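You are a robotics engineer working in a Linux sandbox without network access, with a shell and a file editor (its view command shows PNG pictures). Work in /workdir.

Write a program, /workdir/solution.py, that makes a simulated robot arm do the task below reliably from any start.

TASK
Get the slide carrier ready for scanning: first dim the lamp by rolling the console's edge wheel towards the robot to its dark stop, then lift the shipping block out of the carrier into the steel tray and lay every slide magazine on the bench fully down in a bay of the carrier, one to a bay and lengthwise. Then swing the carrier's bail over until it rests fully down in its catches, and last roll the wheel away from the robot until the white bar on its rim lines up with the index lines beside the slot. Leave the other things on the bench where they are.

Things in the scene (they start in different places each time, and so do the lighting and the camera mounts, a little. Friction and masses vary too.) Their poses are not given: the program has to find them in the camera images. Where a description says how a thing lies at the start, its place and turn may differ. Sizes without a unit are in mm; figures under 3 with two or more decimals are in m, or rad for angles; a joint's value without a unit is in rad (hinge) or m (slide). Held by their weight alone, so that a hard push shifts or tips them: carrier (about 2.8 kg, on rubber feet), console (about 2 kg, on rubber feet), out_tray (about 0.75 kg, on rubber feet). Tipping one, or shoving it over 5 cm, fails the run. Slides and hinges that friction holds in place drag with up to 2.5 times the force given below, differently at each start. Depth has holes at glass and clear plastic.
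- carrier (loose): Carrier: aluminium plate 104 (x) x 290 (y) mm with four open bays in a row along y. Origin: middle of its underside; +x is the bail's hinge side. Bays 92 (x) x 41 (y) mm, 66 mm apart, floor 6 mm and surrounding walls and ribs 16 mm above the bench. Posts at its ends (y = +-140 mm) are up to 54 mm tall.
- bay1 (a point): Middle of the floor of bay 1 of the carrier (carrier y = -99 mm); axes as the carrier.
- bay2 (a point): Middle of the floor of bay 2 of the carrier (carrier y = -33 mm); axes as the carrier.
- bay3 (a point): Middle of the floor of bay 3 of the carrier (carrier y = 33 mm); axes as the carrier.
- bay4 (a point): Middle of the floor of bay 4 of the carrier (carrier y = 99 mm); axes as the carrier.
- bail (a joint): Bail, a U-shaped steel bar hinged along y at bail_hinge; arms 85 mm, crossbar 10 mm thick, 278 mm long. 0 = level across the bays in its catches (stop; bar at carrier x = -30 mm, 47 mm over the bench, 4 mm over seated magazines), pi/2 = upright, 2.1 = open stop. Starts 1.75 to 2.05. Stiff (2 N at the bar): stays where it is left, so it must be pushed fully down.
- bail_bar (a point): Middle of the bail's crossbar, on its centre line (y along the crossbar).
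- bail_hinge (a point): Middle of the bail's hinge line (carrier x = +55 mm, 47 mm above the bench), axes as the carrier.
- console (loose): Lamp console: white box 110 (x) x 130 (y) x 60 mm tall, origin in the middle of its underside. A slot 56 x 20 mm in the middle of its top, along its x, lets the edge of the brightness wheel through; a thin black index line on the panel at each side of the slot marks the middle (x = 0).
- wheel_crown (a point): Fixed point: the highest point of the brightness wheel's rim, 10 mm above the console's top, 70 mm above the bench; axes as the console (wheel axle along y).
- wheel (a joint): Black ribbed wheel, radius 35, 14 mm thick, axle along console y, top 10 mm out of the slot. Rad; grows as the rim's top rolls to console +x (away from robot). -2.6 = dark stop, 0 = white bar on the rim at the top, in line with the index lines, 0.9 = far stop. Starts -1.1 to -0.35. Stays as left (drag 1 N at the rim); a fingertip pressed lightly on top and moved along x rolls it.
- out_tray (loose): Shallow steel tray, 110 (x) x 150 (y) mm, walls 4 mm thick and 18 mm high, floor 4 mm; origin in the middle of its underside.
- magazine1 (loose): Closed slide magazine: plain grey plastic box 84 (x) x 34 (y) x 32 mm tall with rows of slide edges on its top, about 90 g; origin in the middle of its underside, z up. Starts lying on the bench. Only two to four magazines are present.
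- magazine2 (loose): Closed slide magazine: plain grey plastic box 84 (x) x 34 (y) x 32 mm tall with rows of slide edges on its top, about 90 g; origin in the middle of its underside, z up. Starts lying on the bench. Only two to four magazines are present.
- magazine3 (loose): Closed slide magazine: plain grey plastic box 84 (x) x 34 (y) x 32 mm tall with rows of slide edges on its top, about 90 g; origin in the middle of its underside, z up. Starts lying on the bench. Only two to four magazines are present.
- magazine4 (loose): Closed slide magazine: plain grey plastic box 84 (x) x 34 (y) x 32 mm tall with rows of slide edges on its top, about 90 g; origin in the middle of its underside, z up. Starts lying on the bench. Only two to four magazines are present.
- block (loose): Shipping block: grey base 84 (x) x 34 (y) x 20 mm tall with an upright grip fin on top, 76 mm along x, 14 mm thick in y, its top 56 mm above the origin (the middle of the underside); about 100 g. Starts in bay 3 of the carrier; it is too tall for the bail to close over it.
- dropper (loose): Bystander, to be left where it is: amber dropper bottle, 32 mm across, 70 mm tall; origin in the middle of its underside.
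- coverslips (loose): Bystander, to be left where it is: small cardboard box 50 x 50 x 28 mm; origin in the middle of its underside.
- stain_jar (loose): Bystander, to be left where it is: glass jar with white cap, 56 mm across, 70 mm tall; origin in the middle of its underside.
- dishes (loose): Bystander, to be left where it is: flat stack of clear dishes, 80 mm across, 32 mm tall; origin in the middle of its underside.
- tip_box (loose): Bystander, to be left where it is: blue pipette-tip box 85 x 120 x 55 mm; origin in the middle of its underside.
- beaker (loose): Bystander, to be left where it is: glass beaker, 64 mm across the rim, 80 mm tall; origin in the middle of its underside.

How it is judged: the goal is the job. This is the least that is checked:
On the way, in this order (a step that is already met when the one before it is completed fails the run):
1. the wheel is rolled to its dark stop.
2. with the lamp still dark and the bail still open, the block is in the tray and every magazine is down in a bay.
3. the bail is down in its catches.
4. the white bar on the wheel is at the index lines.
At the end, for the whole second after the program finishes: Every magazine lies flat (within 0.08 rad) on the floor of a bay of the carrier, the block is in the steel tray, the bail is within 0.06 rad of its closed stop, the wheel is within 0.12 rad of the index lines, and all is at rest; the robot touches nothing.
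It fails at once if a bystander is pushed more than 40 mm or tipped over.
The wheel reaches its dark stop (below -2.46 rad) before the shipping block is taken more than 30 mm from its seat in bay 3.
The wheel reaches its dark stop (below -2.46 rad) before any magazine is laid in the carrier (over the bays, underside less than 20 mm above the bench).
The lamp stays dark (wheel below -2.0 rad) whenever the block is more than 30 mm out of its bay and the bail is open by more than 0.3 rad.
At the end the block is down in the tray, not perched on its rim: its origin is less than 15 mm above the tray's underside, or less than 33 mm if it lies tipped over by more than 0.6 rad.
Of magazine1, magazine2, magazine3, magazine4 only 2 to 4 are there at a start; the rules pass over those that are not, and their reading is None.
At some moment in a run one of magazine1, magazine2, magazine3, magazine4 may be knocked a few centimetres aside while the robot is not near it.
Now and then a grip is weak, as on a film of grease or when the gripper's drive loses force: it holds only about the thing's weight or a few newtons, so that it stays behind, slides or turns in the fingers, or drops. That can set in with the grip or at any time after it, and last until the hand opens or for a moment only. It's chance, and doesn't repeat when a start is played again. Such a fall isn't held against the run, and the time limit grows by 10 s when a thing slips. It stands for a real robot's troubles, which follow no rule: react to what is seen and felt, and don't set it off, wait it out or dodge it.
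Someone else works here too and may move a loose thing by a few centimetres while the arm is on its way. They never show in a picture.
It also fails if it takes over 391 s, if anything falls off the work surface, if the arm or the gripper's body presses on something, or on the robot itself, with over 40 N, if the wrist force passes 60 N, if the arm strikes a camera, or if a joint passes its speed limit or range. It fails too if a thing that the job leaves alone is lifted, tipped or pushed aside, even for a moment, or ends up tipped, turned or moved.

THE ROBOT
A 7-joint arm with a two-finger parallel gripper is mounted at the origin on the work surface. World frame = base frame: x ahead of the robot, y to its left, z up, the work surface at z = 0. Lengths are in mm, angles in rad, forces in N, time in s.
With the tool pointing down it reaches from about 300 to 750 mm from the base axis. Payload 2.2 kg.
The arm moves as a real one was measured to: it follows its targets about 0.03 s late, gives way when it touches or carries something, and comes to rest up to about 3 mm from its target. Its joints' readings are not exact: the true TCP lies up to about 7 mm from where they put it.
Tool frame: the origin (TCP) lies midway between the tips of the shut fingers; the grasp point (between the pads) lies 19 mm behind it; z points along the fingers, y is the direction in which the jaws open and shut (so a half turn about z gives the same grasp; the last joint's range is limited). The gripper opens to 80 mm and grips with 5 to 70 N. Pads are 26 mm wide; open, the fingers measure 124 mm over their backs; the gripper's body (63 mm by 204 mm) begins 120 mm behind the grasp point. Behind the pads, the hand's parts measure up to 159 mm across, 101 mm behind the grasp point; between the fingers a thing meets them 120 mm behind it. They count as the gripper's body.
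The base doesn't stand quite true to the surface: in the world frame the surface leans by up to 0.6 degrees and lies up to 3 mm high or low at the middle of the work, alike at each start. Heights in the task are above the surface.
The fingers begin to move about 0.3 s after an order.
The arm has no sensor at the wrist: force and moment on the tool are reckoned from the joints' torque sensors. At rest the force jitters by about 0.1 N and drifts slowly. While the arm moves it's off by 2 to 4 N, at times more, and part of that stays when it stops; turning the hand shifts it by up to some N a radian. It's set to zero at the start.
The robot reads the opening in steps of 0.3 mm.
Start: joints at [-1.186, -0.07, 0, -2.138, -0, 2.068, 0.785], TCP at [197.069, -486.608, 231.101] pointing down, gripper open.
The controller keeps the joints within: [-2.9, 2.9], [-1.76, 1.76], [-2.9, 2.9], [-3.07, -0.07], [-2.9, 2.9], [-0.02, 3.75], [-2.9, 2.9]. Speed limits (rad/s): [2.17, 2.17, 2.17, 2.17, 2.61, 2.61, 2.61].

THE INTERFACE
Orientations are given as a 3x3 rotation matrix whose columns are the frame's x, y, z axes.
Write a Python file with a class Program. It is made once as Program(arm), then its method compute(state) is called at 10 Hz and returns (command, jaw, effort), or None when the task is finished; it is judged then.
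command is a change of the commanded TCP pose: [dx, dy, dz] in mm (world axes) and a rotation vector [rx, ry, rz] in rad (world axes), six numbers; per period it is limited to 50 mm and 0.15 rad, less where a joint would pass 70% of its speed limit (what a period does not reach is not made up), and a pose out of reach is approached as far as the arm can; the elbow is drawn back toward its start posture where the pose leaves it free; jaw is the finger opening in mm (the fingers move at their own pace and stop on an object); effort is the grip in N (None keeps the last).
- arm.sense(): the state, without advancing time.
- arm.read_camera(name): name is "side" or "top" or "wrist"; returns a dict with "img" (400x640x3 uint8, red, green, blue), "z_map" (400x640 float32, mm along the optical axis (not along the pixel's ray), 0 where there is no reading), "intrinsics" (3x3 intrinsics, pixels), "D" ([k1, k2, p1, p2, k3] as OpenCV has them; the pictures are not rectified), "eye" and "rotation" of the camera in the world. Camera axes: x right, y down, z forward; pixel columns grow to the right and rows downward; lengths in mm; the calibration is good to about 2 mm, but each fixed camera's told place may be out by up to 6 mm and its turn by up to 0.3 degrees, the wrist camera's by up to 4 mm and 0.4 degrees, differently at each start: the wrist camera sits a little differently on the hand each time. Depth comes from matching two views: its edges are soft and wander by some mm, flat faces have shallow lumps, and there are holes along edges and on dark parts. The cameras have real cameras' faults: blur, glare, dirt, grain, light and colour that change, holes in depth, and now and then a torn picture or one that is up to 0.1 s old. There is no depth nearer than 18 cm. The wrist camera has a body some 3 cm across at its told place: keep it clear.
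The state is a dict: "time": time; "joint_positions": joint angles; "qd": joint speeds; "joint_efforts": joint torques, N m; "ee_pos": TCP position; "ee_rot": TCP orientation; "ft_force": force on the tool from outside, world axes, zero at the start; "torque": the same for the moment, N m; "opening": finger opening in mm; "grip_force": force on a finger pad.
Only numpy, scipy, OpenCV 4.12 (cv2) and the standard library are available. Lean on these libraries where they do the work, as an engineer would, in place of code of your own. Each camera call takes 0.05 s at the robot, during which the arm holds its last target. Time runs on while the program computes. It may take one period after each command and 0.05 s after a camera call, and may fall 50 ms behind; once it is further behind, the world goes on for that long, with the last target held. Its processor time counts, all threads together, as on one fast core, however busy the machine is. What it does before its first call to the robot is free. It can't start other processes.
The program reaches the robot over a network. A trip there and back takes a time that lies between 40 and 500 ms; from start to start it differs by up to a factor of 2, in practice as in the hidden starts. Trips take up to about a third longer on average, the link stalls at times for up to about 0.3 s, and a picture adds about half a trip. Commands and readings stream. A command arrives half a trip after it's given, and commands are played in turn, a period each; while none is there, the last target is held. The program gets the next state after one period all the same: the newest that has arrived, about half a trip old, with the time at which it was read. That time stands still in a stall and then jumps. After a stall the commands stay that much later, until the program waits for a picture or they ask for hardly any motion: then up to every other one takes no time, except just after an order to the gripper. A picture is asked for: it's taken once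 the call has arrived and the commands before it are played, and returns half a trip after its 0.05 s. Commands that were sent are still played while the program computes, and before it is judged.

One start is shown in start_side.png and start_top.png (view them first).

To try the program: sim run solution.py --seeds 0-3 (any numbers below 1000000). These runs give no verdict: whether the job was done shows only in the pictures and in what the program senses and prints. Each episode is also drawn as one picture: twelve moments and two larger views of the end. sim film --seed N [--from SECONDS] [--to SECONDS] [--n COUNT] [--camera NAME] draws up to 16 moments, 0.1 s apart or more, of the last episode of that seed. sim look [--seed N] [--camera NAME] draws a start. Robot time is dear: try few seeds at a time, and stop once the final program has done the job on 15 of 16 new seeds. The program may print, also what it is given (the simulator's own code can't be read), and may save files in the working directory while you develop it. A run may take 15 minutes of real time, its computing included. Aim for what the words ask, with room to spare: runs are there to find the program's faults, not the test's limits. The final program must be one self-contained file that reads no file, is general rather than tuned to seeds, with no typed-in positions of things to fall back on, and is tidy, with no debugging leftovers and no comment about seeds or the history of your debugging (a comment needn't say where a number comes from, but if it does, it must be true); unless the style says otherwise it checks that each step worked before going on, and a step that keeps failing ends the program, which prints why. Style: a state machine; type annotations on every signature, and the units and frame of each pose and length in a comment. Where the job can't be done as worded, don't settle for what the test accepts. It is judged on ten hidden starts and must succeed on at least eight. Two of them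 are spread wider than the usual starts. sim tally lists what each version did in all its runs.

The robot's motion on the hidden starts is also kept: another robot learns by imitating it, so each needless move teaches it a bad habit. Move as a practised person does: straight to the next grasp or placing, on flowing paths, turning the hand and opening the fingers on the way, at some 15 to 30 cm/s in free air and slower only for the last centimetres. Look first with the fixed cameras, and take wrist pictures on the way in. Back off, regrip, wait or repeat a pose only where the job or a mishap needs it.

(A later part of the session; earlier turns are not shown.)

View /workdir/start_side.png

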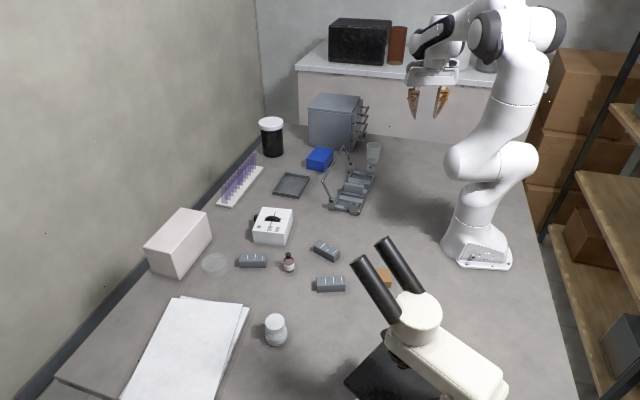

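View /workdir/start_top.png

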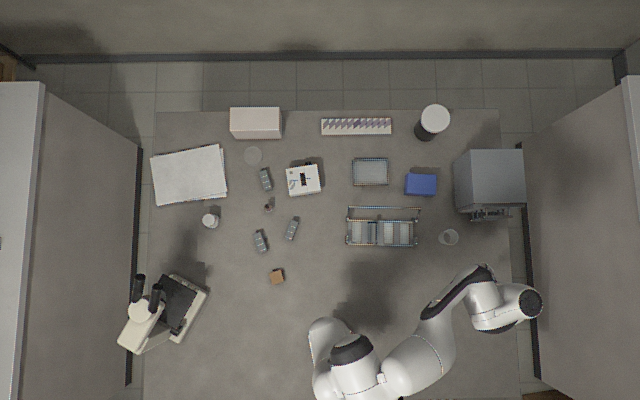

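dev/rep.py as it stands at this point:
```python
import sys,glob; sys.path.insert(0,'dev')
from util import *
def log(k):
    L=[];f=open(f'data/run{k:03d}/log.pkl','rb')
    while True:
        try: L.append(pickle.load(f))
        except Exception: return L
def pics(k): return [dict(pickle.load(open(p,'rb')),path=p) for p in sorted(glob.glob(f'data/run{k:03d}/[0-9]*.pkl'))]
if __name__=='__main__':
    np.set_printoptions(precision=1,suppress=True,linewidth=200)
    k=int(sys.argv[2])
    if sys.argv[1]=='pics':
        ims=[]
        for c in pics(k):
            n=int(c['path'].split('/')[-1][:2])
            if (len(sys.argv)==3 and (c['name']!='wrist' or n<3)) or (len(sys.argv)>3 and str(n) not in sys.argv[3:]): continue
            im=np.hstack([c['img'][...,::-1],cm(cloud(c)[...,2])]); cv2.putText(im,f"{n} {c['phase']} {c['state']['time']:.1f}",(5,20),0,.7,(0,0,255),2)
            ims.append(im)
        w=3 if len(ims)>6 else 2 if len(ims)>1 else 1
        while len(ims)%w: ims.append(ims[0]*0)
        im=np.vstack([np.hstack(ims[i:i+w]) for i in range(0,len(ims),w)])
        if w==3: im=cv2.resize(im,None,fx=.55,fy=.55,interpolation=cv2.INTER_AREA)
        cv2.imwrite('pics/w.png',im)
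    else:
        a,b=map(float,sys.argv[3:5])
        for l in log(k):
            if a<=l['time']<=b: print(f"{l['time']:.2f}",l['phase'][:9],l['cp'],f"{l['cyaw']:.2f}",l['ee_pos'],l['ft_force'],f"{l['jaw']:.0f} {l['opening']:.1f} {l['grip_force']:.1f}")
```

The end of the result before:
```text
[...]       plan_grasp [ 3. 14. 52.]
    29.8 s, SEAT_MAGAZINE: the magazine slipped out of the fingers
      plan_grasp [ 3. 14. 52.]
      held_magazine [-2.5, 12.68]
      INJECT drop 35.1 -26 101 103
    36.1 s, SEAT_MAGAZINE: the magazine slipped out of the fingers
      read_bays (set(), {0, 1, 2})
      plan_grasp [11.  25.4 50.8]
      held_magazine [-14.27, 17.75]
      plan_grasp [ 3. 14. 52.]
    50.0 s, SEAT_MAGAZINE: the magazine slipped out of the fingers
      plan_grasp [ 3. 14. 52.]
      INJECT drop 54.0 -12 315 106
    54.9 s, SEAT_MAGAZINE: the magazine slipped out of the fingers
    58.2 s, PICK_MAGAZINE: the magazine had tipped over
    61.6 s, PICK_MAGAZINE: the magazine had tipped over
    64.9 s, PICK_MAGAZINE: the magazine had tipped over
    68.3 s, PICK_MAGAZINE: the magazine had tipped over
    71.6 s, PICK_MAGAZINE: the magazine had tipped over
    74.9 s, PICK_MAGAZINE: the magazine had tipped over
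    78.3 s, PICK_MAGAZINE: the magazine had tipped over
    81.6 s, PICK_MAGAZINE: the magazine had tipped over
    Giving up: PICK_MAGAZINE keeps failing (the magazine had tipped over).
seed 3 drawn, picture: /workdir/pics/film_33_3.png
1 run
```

```bash
cd /workdir; python3 dev/rep.py pics 17; cp pics/w.png pics/w2.png; python3 dev/rep.py pics 16; python3 dev/rep.py log 17 56 58.6 | cut -c1-130; python3 dev/rep.py log 17 27.8 30 | cut -c1-130;python3 dev/rep.py log 17 48 50.2 | cut -c1-130
```

View /workdir/pics/w.png

View /workdir/pics/w2.png

```text
56.34 pick_maga [377.6   6.9 103.3] -0.05 [371.2   3.4 105.7] [-1.8 -2.1 -2.7] 0 51.9 0.0
56.43 pick_maga [387.8  12.4  99.5] 0.05 [371.2   3.4 105.7] [-1.4 -2.5 -2.7] 0 51.9 0.0
56.53 pick_maga [399.5  18.7  94.1] 0.15 [371.2   4.1 105.8] [-2.3 -2.  -2.4] 0 51.9 0.0
56.63 pick_maga [407.   22.7  85.7] 0.22 [373.8   6.2 105.2] [-3.7 -0.8 -0.5] 0 51.9 0.0
56.73 pick_maga [408.9  23.8  72.1] 0.25 [382.8  11.3 102. ] [-3.4 -1.5 -0.4] 0 51.6 0.0
56.83 pick_maga [408.9  23.8  56.6] 0.25 [395.6  17.7  95.8] [-2.5 -0.9 -1.7] 0 44.4 0.0
56.92 pick_maga [408.9  23.8  44.7] 0.25 [404.6  22.4  88. ] [-1.5  0.5 -2. ] 0 35.3 0.0
57.04 pick_maga [408.9  24.   38. ] 0.25 [407.8  23.7  74. ] [-1.6 -0.9 -0. ] 0 23.7 0.0
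57.13 pick_maga [408.7  24.4  33.6] 0.25 [407.1  23.3  60. ] [-1.5  1.3 -0.6] 0 14.6 0.0
57.23 pick_maga [408.4  25.7  30.7] 0.25 [406.8  22.9  45.6] [-2.5 -0.3 -1.5] 0 4.7 0.0
57.33 pick_maga [407.7  28.7  30.8] 0.25 [407.5  23.2  37.4] [-1.8 -0.8 -3.7] 0 0.6 0.0
57.44 pick_maga [406.6  32.7  32.1] 0.25 [407.9  24.2  34.6] [-3.6 -2.   3.2] 0 0.6 2.1
57.54 pick_maga [405.6  36.9  32.8] 0.25 [407.9  24.3  34.1] [-3.6 -3.5  6. ] 0 0.6 3.4
57.64 pick_maga [404.5  41.1  33. ] 0.25 [408.1  25.8  34. ] [-3.4 -5.9  5.8] 0 0.6 3.5
57.73 pick_maga [403.4  45.3  32.6] 0.25 [408.   29.4  34.2] [-3.7 -4.4  3.9] 0 0.6 2.9
57.83 pick_maga [402.4  49.4  31.6] 0.25 [407.3  34.3  34.5] [-0.8 -3.7  1.4] 0 0.6 2.0
57.93 pick_maga [401.3  53.4  30.2] 0.25 [406.1  38.3  34.6] [-1.2 -3.3  1.9] 0 0.6 1.8
58.04 pick_maga [400.5  56.5  28.6] 0.25 [404.8  42.5  34.5] [-1.8 -3.5  2.4] 0 0.6 2.1
58.14 pick_maga [400.2  57.7  28. ] 0.25 [404.   46.6  34.1] [-3.3 -3.6  4.2] 0 0.6 3.0
58.23 pick_maga [400.2  57.7  29.3] 0.25 [403.5  49.8  33.8] [-1.5 -3.6  6.1] 0 0.6 3.8
58.33 pick_maga [400.2  57.7  34.4] 0.25 [403.   52.6  33.5] [-2.1 -4.9  8.1] 0 0.6 4.7
58.43 pick_maga [400.2  57.7  44.7] 0.25 [402.8  54.4  33.3] [-2.  -5.4  7.8] 0 0.6 5.3
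58.53 pick_maga [400.2  57.7  60.2] 0.25 [402.8  54.5  33.3] [-1.9 -5.5  7.5] 0 0.6 5.2
27.81 pick_maga [521.1  13.8  14.7] -0.08 [520.   14.8  33.6] [-2.7 -1.8 -1.8] 52 51.9 0.0
27.91 pick_maga [521.1  13.8  13.5] -0.08 [520.2  14.9  23.4] [-3.1 -0.2 -0.2] 52 51.9 0.0
28.01 pick_maga [521.1  13.8  13.5] -0.08 [520.5  14.8  18.4] [-1.9 -1.1 -3.1] 0 51.9 0.0
28.11 pick_maga [521.1  13.8  13.5] -0.08 [520.6  14.7  16.4] [-2.9 -0.3 -1.9] 0 51.9 0.0
28.21 pick_maga [521.1  13.8  13.5] -0.08 [520.6  14.8  14.7] [-2.6 -1.3 -1.2] 0 51.9 0.0
28.30 pick_maga [521.1  13.8  13.5] -0.08 [520.6  14.7  14. ] [-1.3 -1.5 -2. ] 0 51.9 0.0
28.41 pick_maga [521.1  13.8  13.5] -0.08 [520.7  14.6  14. ] [-1.  -1.  -1.8] 0 51.9 0.0
28.51 pick_maga [521.1  13.8  13.5] -0.08 [520.7  14.5  14. ] [-1.1 -0.7 -1.9] 0 51.9 0.0
28.61 pick_maga [521.1  13.8  13.5] -0.08 [520.7  14.4  14. ] [-0.5 -0.7 -2.2] 0 45.8 0.0
28.72 pick_maga [521.1  13.8  13.5] -0.08 [520.7  14.3  13.9] [-1.1 -0.1 -2. ] 0 35.3 0.2
28.82 pick_maga [521.1  13.8  13.5] -0.08 [520.7  14.3  13.9] [-1.1  0.2 -1.8] 0 32.3 34.5
28.90 seat_maga [521.1  13.8  14.9] -0.08 [520.7  14.3  13.9] [-0.7  0.  -1.7] 0 32.3 34.5
29.00 seat_maga [521.1  13.8  20.9] -0.08 [520.7  14.2  13.9] [-0.7 -0.1 -2. ] 0 33.7 3.9
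29.11 seat_maga [521.1  13.8  32.7] -0.08 [520.7  14.2  13.9] [-0.7  0.2 -1.7] 0 33.7 3.4
29.21 seat_maga [521.1  13.8  50.4] -0.08 [520.8  14.2  14.1] [-1.4 -0.2 -2.8] 0 33.7 3.4
29.32 seat_maga [520.8  13.6  70.9] -0.08 [522.1  14.1  17.3] [-3.9 -0.7 -2.9] 0 33.7 3.4
29.40 seat_maga [518.1  11.7  88.1] -0.07 [522.6  14.   25.2] [-1.   0.2 -2.7] 0 33.4 3.4
29.52 seat_maga [516.2  10.5 100.2] -0.07 [522.9  13.8  45.1] [-1.7 -1.3 -2.8] 0 18.5 0.0
29.61 seat_maga [515.1   9.7 107. ] -0.07 [522.8  13.7  65.2] [-2.1  0.7 -2.2] 0 3.6 0.0
29.68 seat_maga [514.7   9.4 109.6] -0.06 [521.6  13.3  81. ] [-0.9 -0.8 -0.7] 0 0.8 0.0
29.81 pick_maga [513.6   9.8 109.4] -0.07 [518.   11.   99.6] [-2.3 -0.6 -1.9] 52 0.6 0.0
29.92 pick_maga [509.5  11.4 108.5] -0.07 [516.4  10.  106.5] [-0.3 -1.6 -1.4] 52 0.6 0.0
48.06 pick_maga [402.8 181.3  12.7] -0.52 [402.4 181.4  24.7] [-1.3 -0.2 -3.2] 52 51.9 0.0
48.16 pick_maga [402.8 181.3  12.7] -0.52 [402.8 181.1  17.8] [-2.  -1.9 -2.4] 0 51.9 0.0
48.26 pick_maga [402.8 181.3  12.7] -0.52 [403.  181.2  14.9] [-0.2 -0.3 -1.8] 0 51.9 0.0
48.36 pick_maga [402.8 181.3  12.7] -0.52 [402.9 181.4  13.3] [-0.8  1.3 -0.8] 0 51.9 0.0
48.46 pick_maga [402.8 181.3  12.7] -0.52 [403.  181.3  12.6] [-0.6  1.4 -0.8] 0 51.9 0.0
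48.56 pick_maga [402.8 181.3  12.7] -0.52 [403.1 181.1  12.6] [-1.3  2.1 -1. ] 0 51.9 0.0
48.66 pick_maga [402.8 181.3  12.7] -0.52 [403.2 181.   12.5] [-1.7  2.  -0.4] 0 51.9 0.0
48.75 pick_maga [402.8 181.3  12.7] -0.52 [403.2 180.8  12.4] [-1.9  1.3 -0.7] 0 46.6 0.0
48.85 pick_maga [402.8 181.3  12.7] -0.52 [403.3 180.7  12.4] [-1.5  1.6 -0.4] 0 37.0 0.0
48.96 pick_maga [402.8 181.3  12.7] -0.52 [403.4 180.8  12.4] [-2.   1.   0.7] 0 31.5 35.0
49.06 seat_maga [402.8 181.3  14.2] -0.52 [403.4 180.8  12.3] [-1.4  1.1 -0.3] 0 31.5 35.0
49.16 seat_maga [402.8 181.3  20.4] -0.52 [403.4 180.8  12.3] [-0.8  0.7 -1.1] 0 33.7 3.2
49.27 seat_maga [402.8 181.3  32.8] -0.52 [403.4 180.8  12.3] [-1.2  0.4 -1.1] 0 33.7 2.9
49.36 seat_maga [402.8 181.3  51.4] -0.52 [403.5 180.9  12.5] [-1.8  0.7 -1.5] 0 33.7 2.9
49.46 seat_maga [402.8 180.7  72.3] -0.51 [404.5 181.3  15.5] [-1.6 -0.6 -1.5] 0 33.7 2.9
49.56 seat_maga [402.6 176.7  89.2] -0.49 [405.  181.2  25.4] [-0.9 -1.7 -5.5] 0 33.4 2.9
49.66 seat_maga [402.5 174.  101. ] -0.48 [405.6 181.2  43.2] [-1.8 -2.1 -3.1] 0 20.1 0.0
49.75 seat_maga [402.4 172.4 107.8] -0.47 [405.8 181.3  63.8] [-2.   0.4 -2.5] 0 4.1 0.0
49.86 seat_maga [402.4 171.8 110.3] -0.47 [405.  178.9  86. ] [-2.4  0.4 -1.8] 0 0.6 0.0
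49.97 pick_maga [401.6 172.7 110.1] -0.47 [404.4 173.7 100. ] [-1.9 -1.5 -2.4] 52 0.6 0.0
50.06 pick_maga [398.6 176.  109.4] -0.47 [404.2 171.5 106.3] [-2.1 -2.5 -1.1] 52 0.6 0.0
50.16 pick_maga [393.  182.4 108.2] -0.48 [404.  171.5 109.4] [-1.9 -0.2 -3.3] 52 0.6 0.0
```

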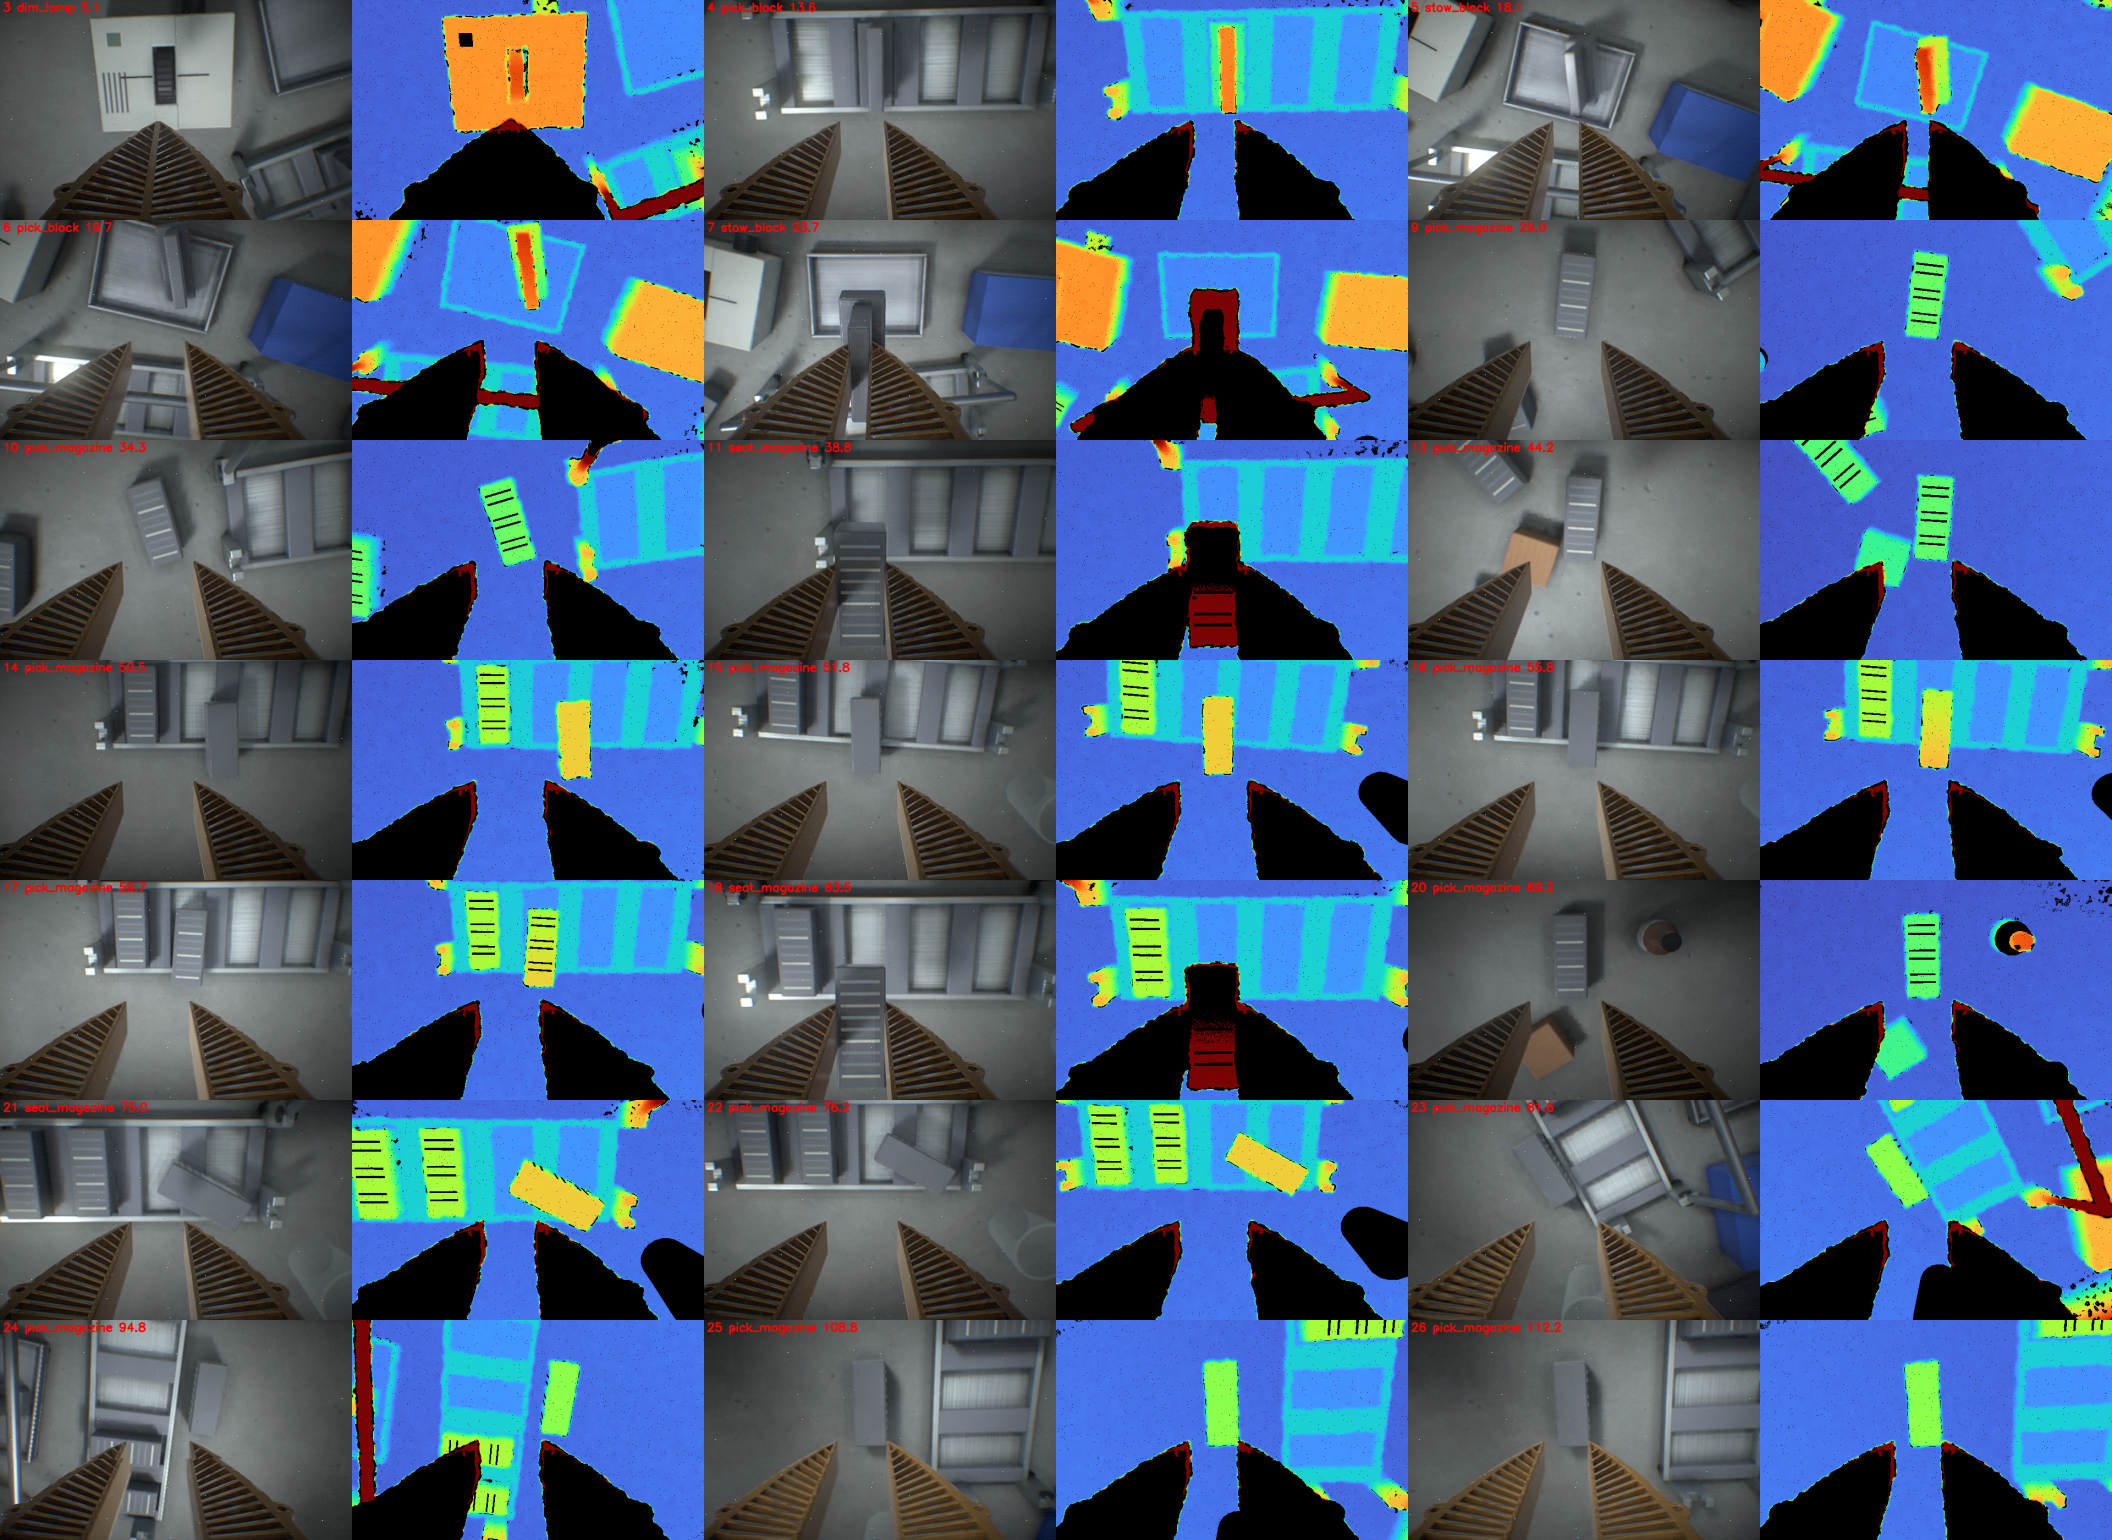

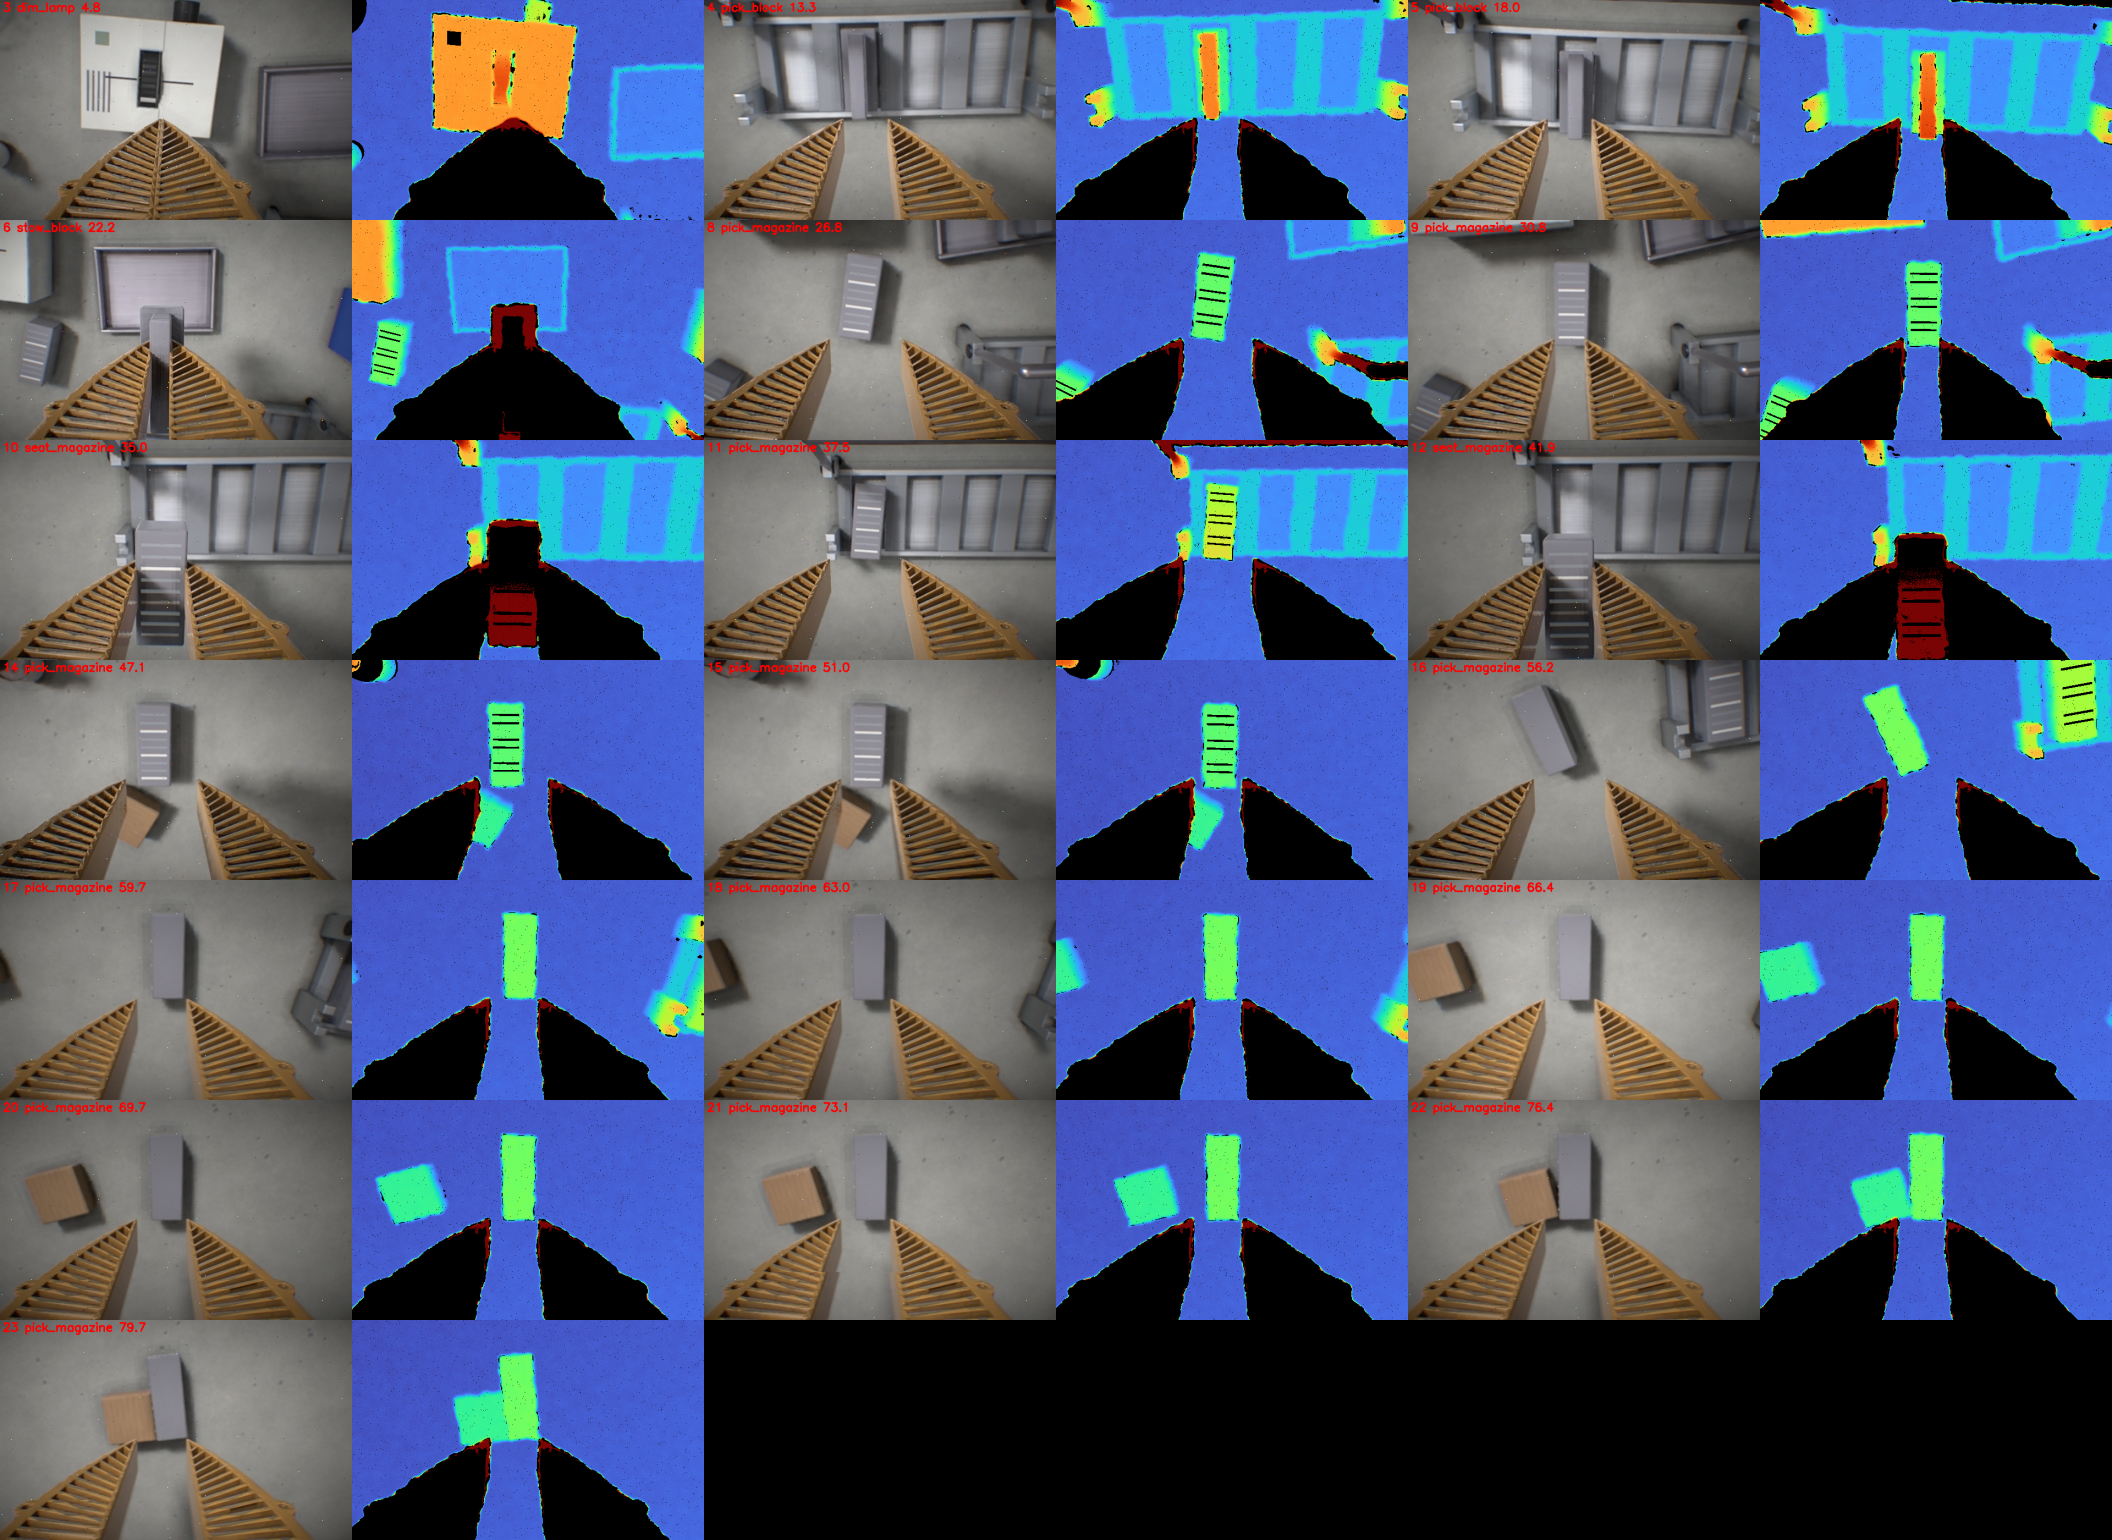

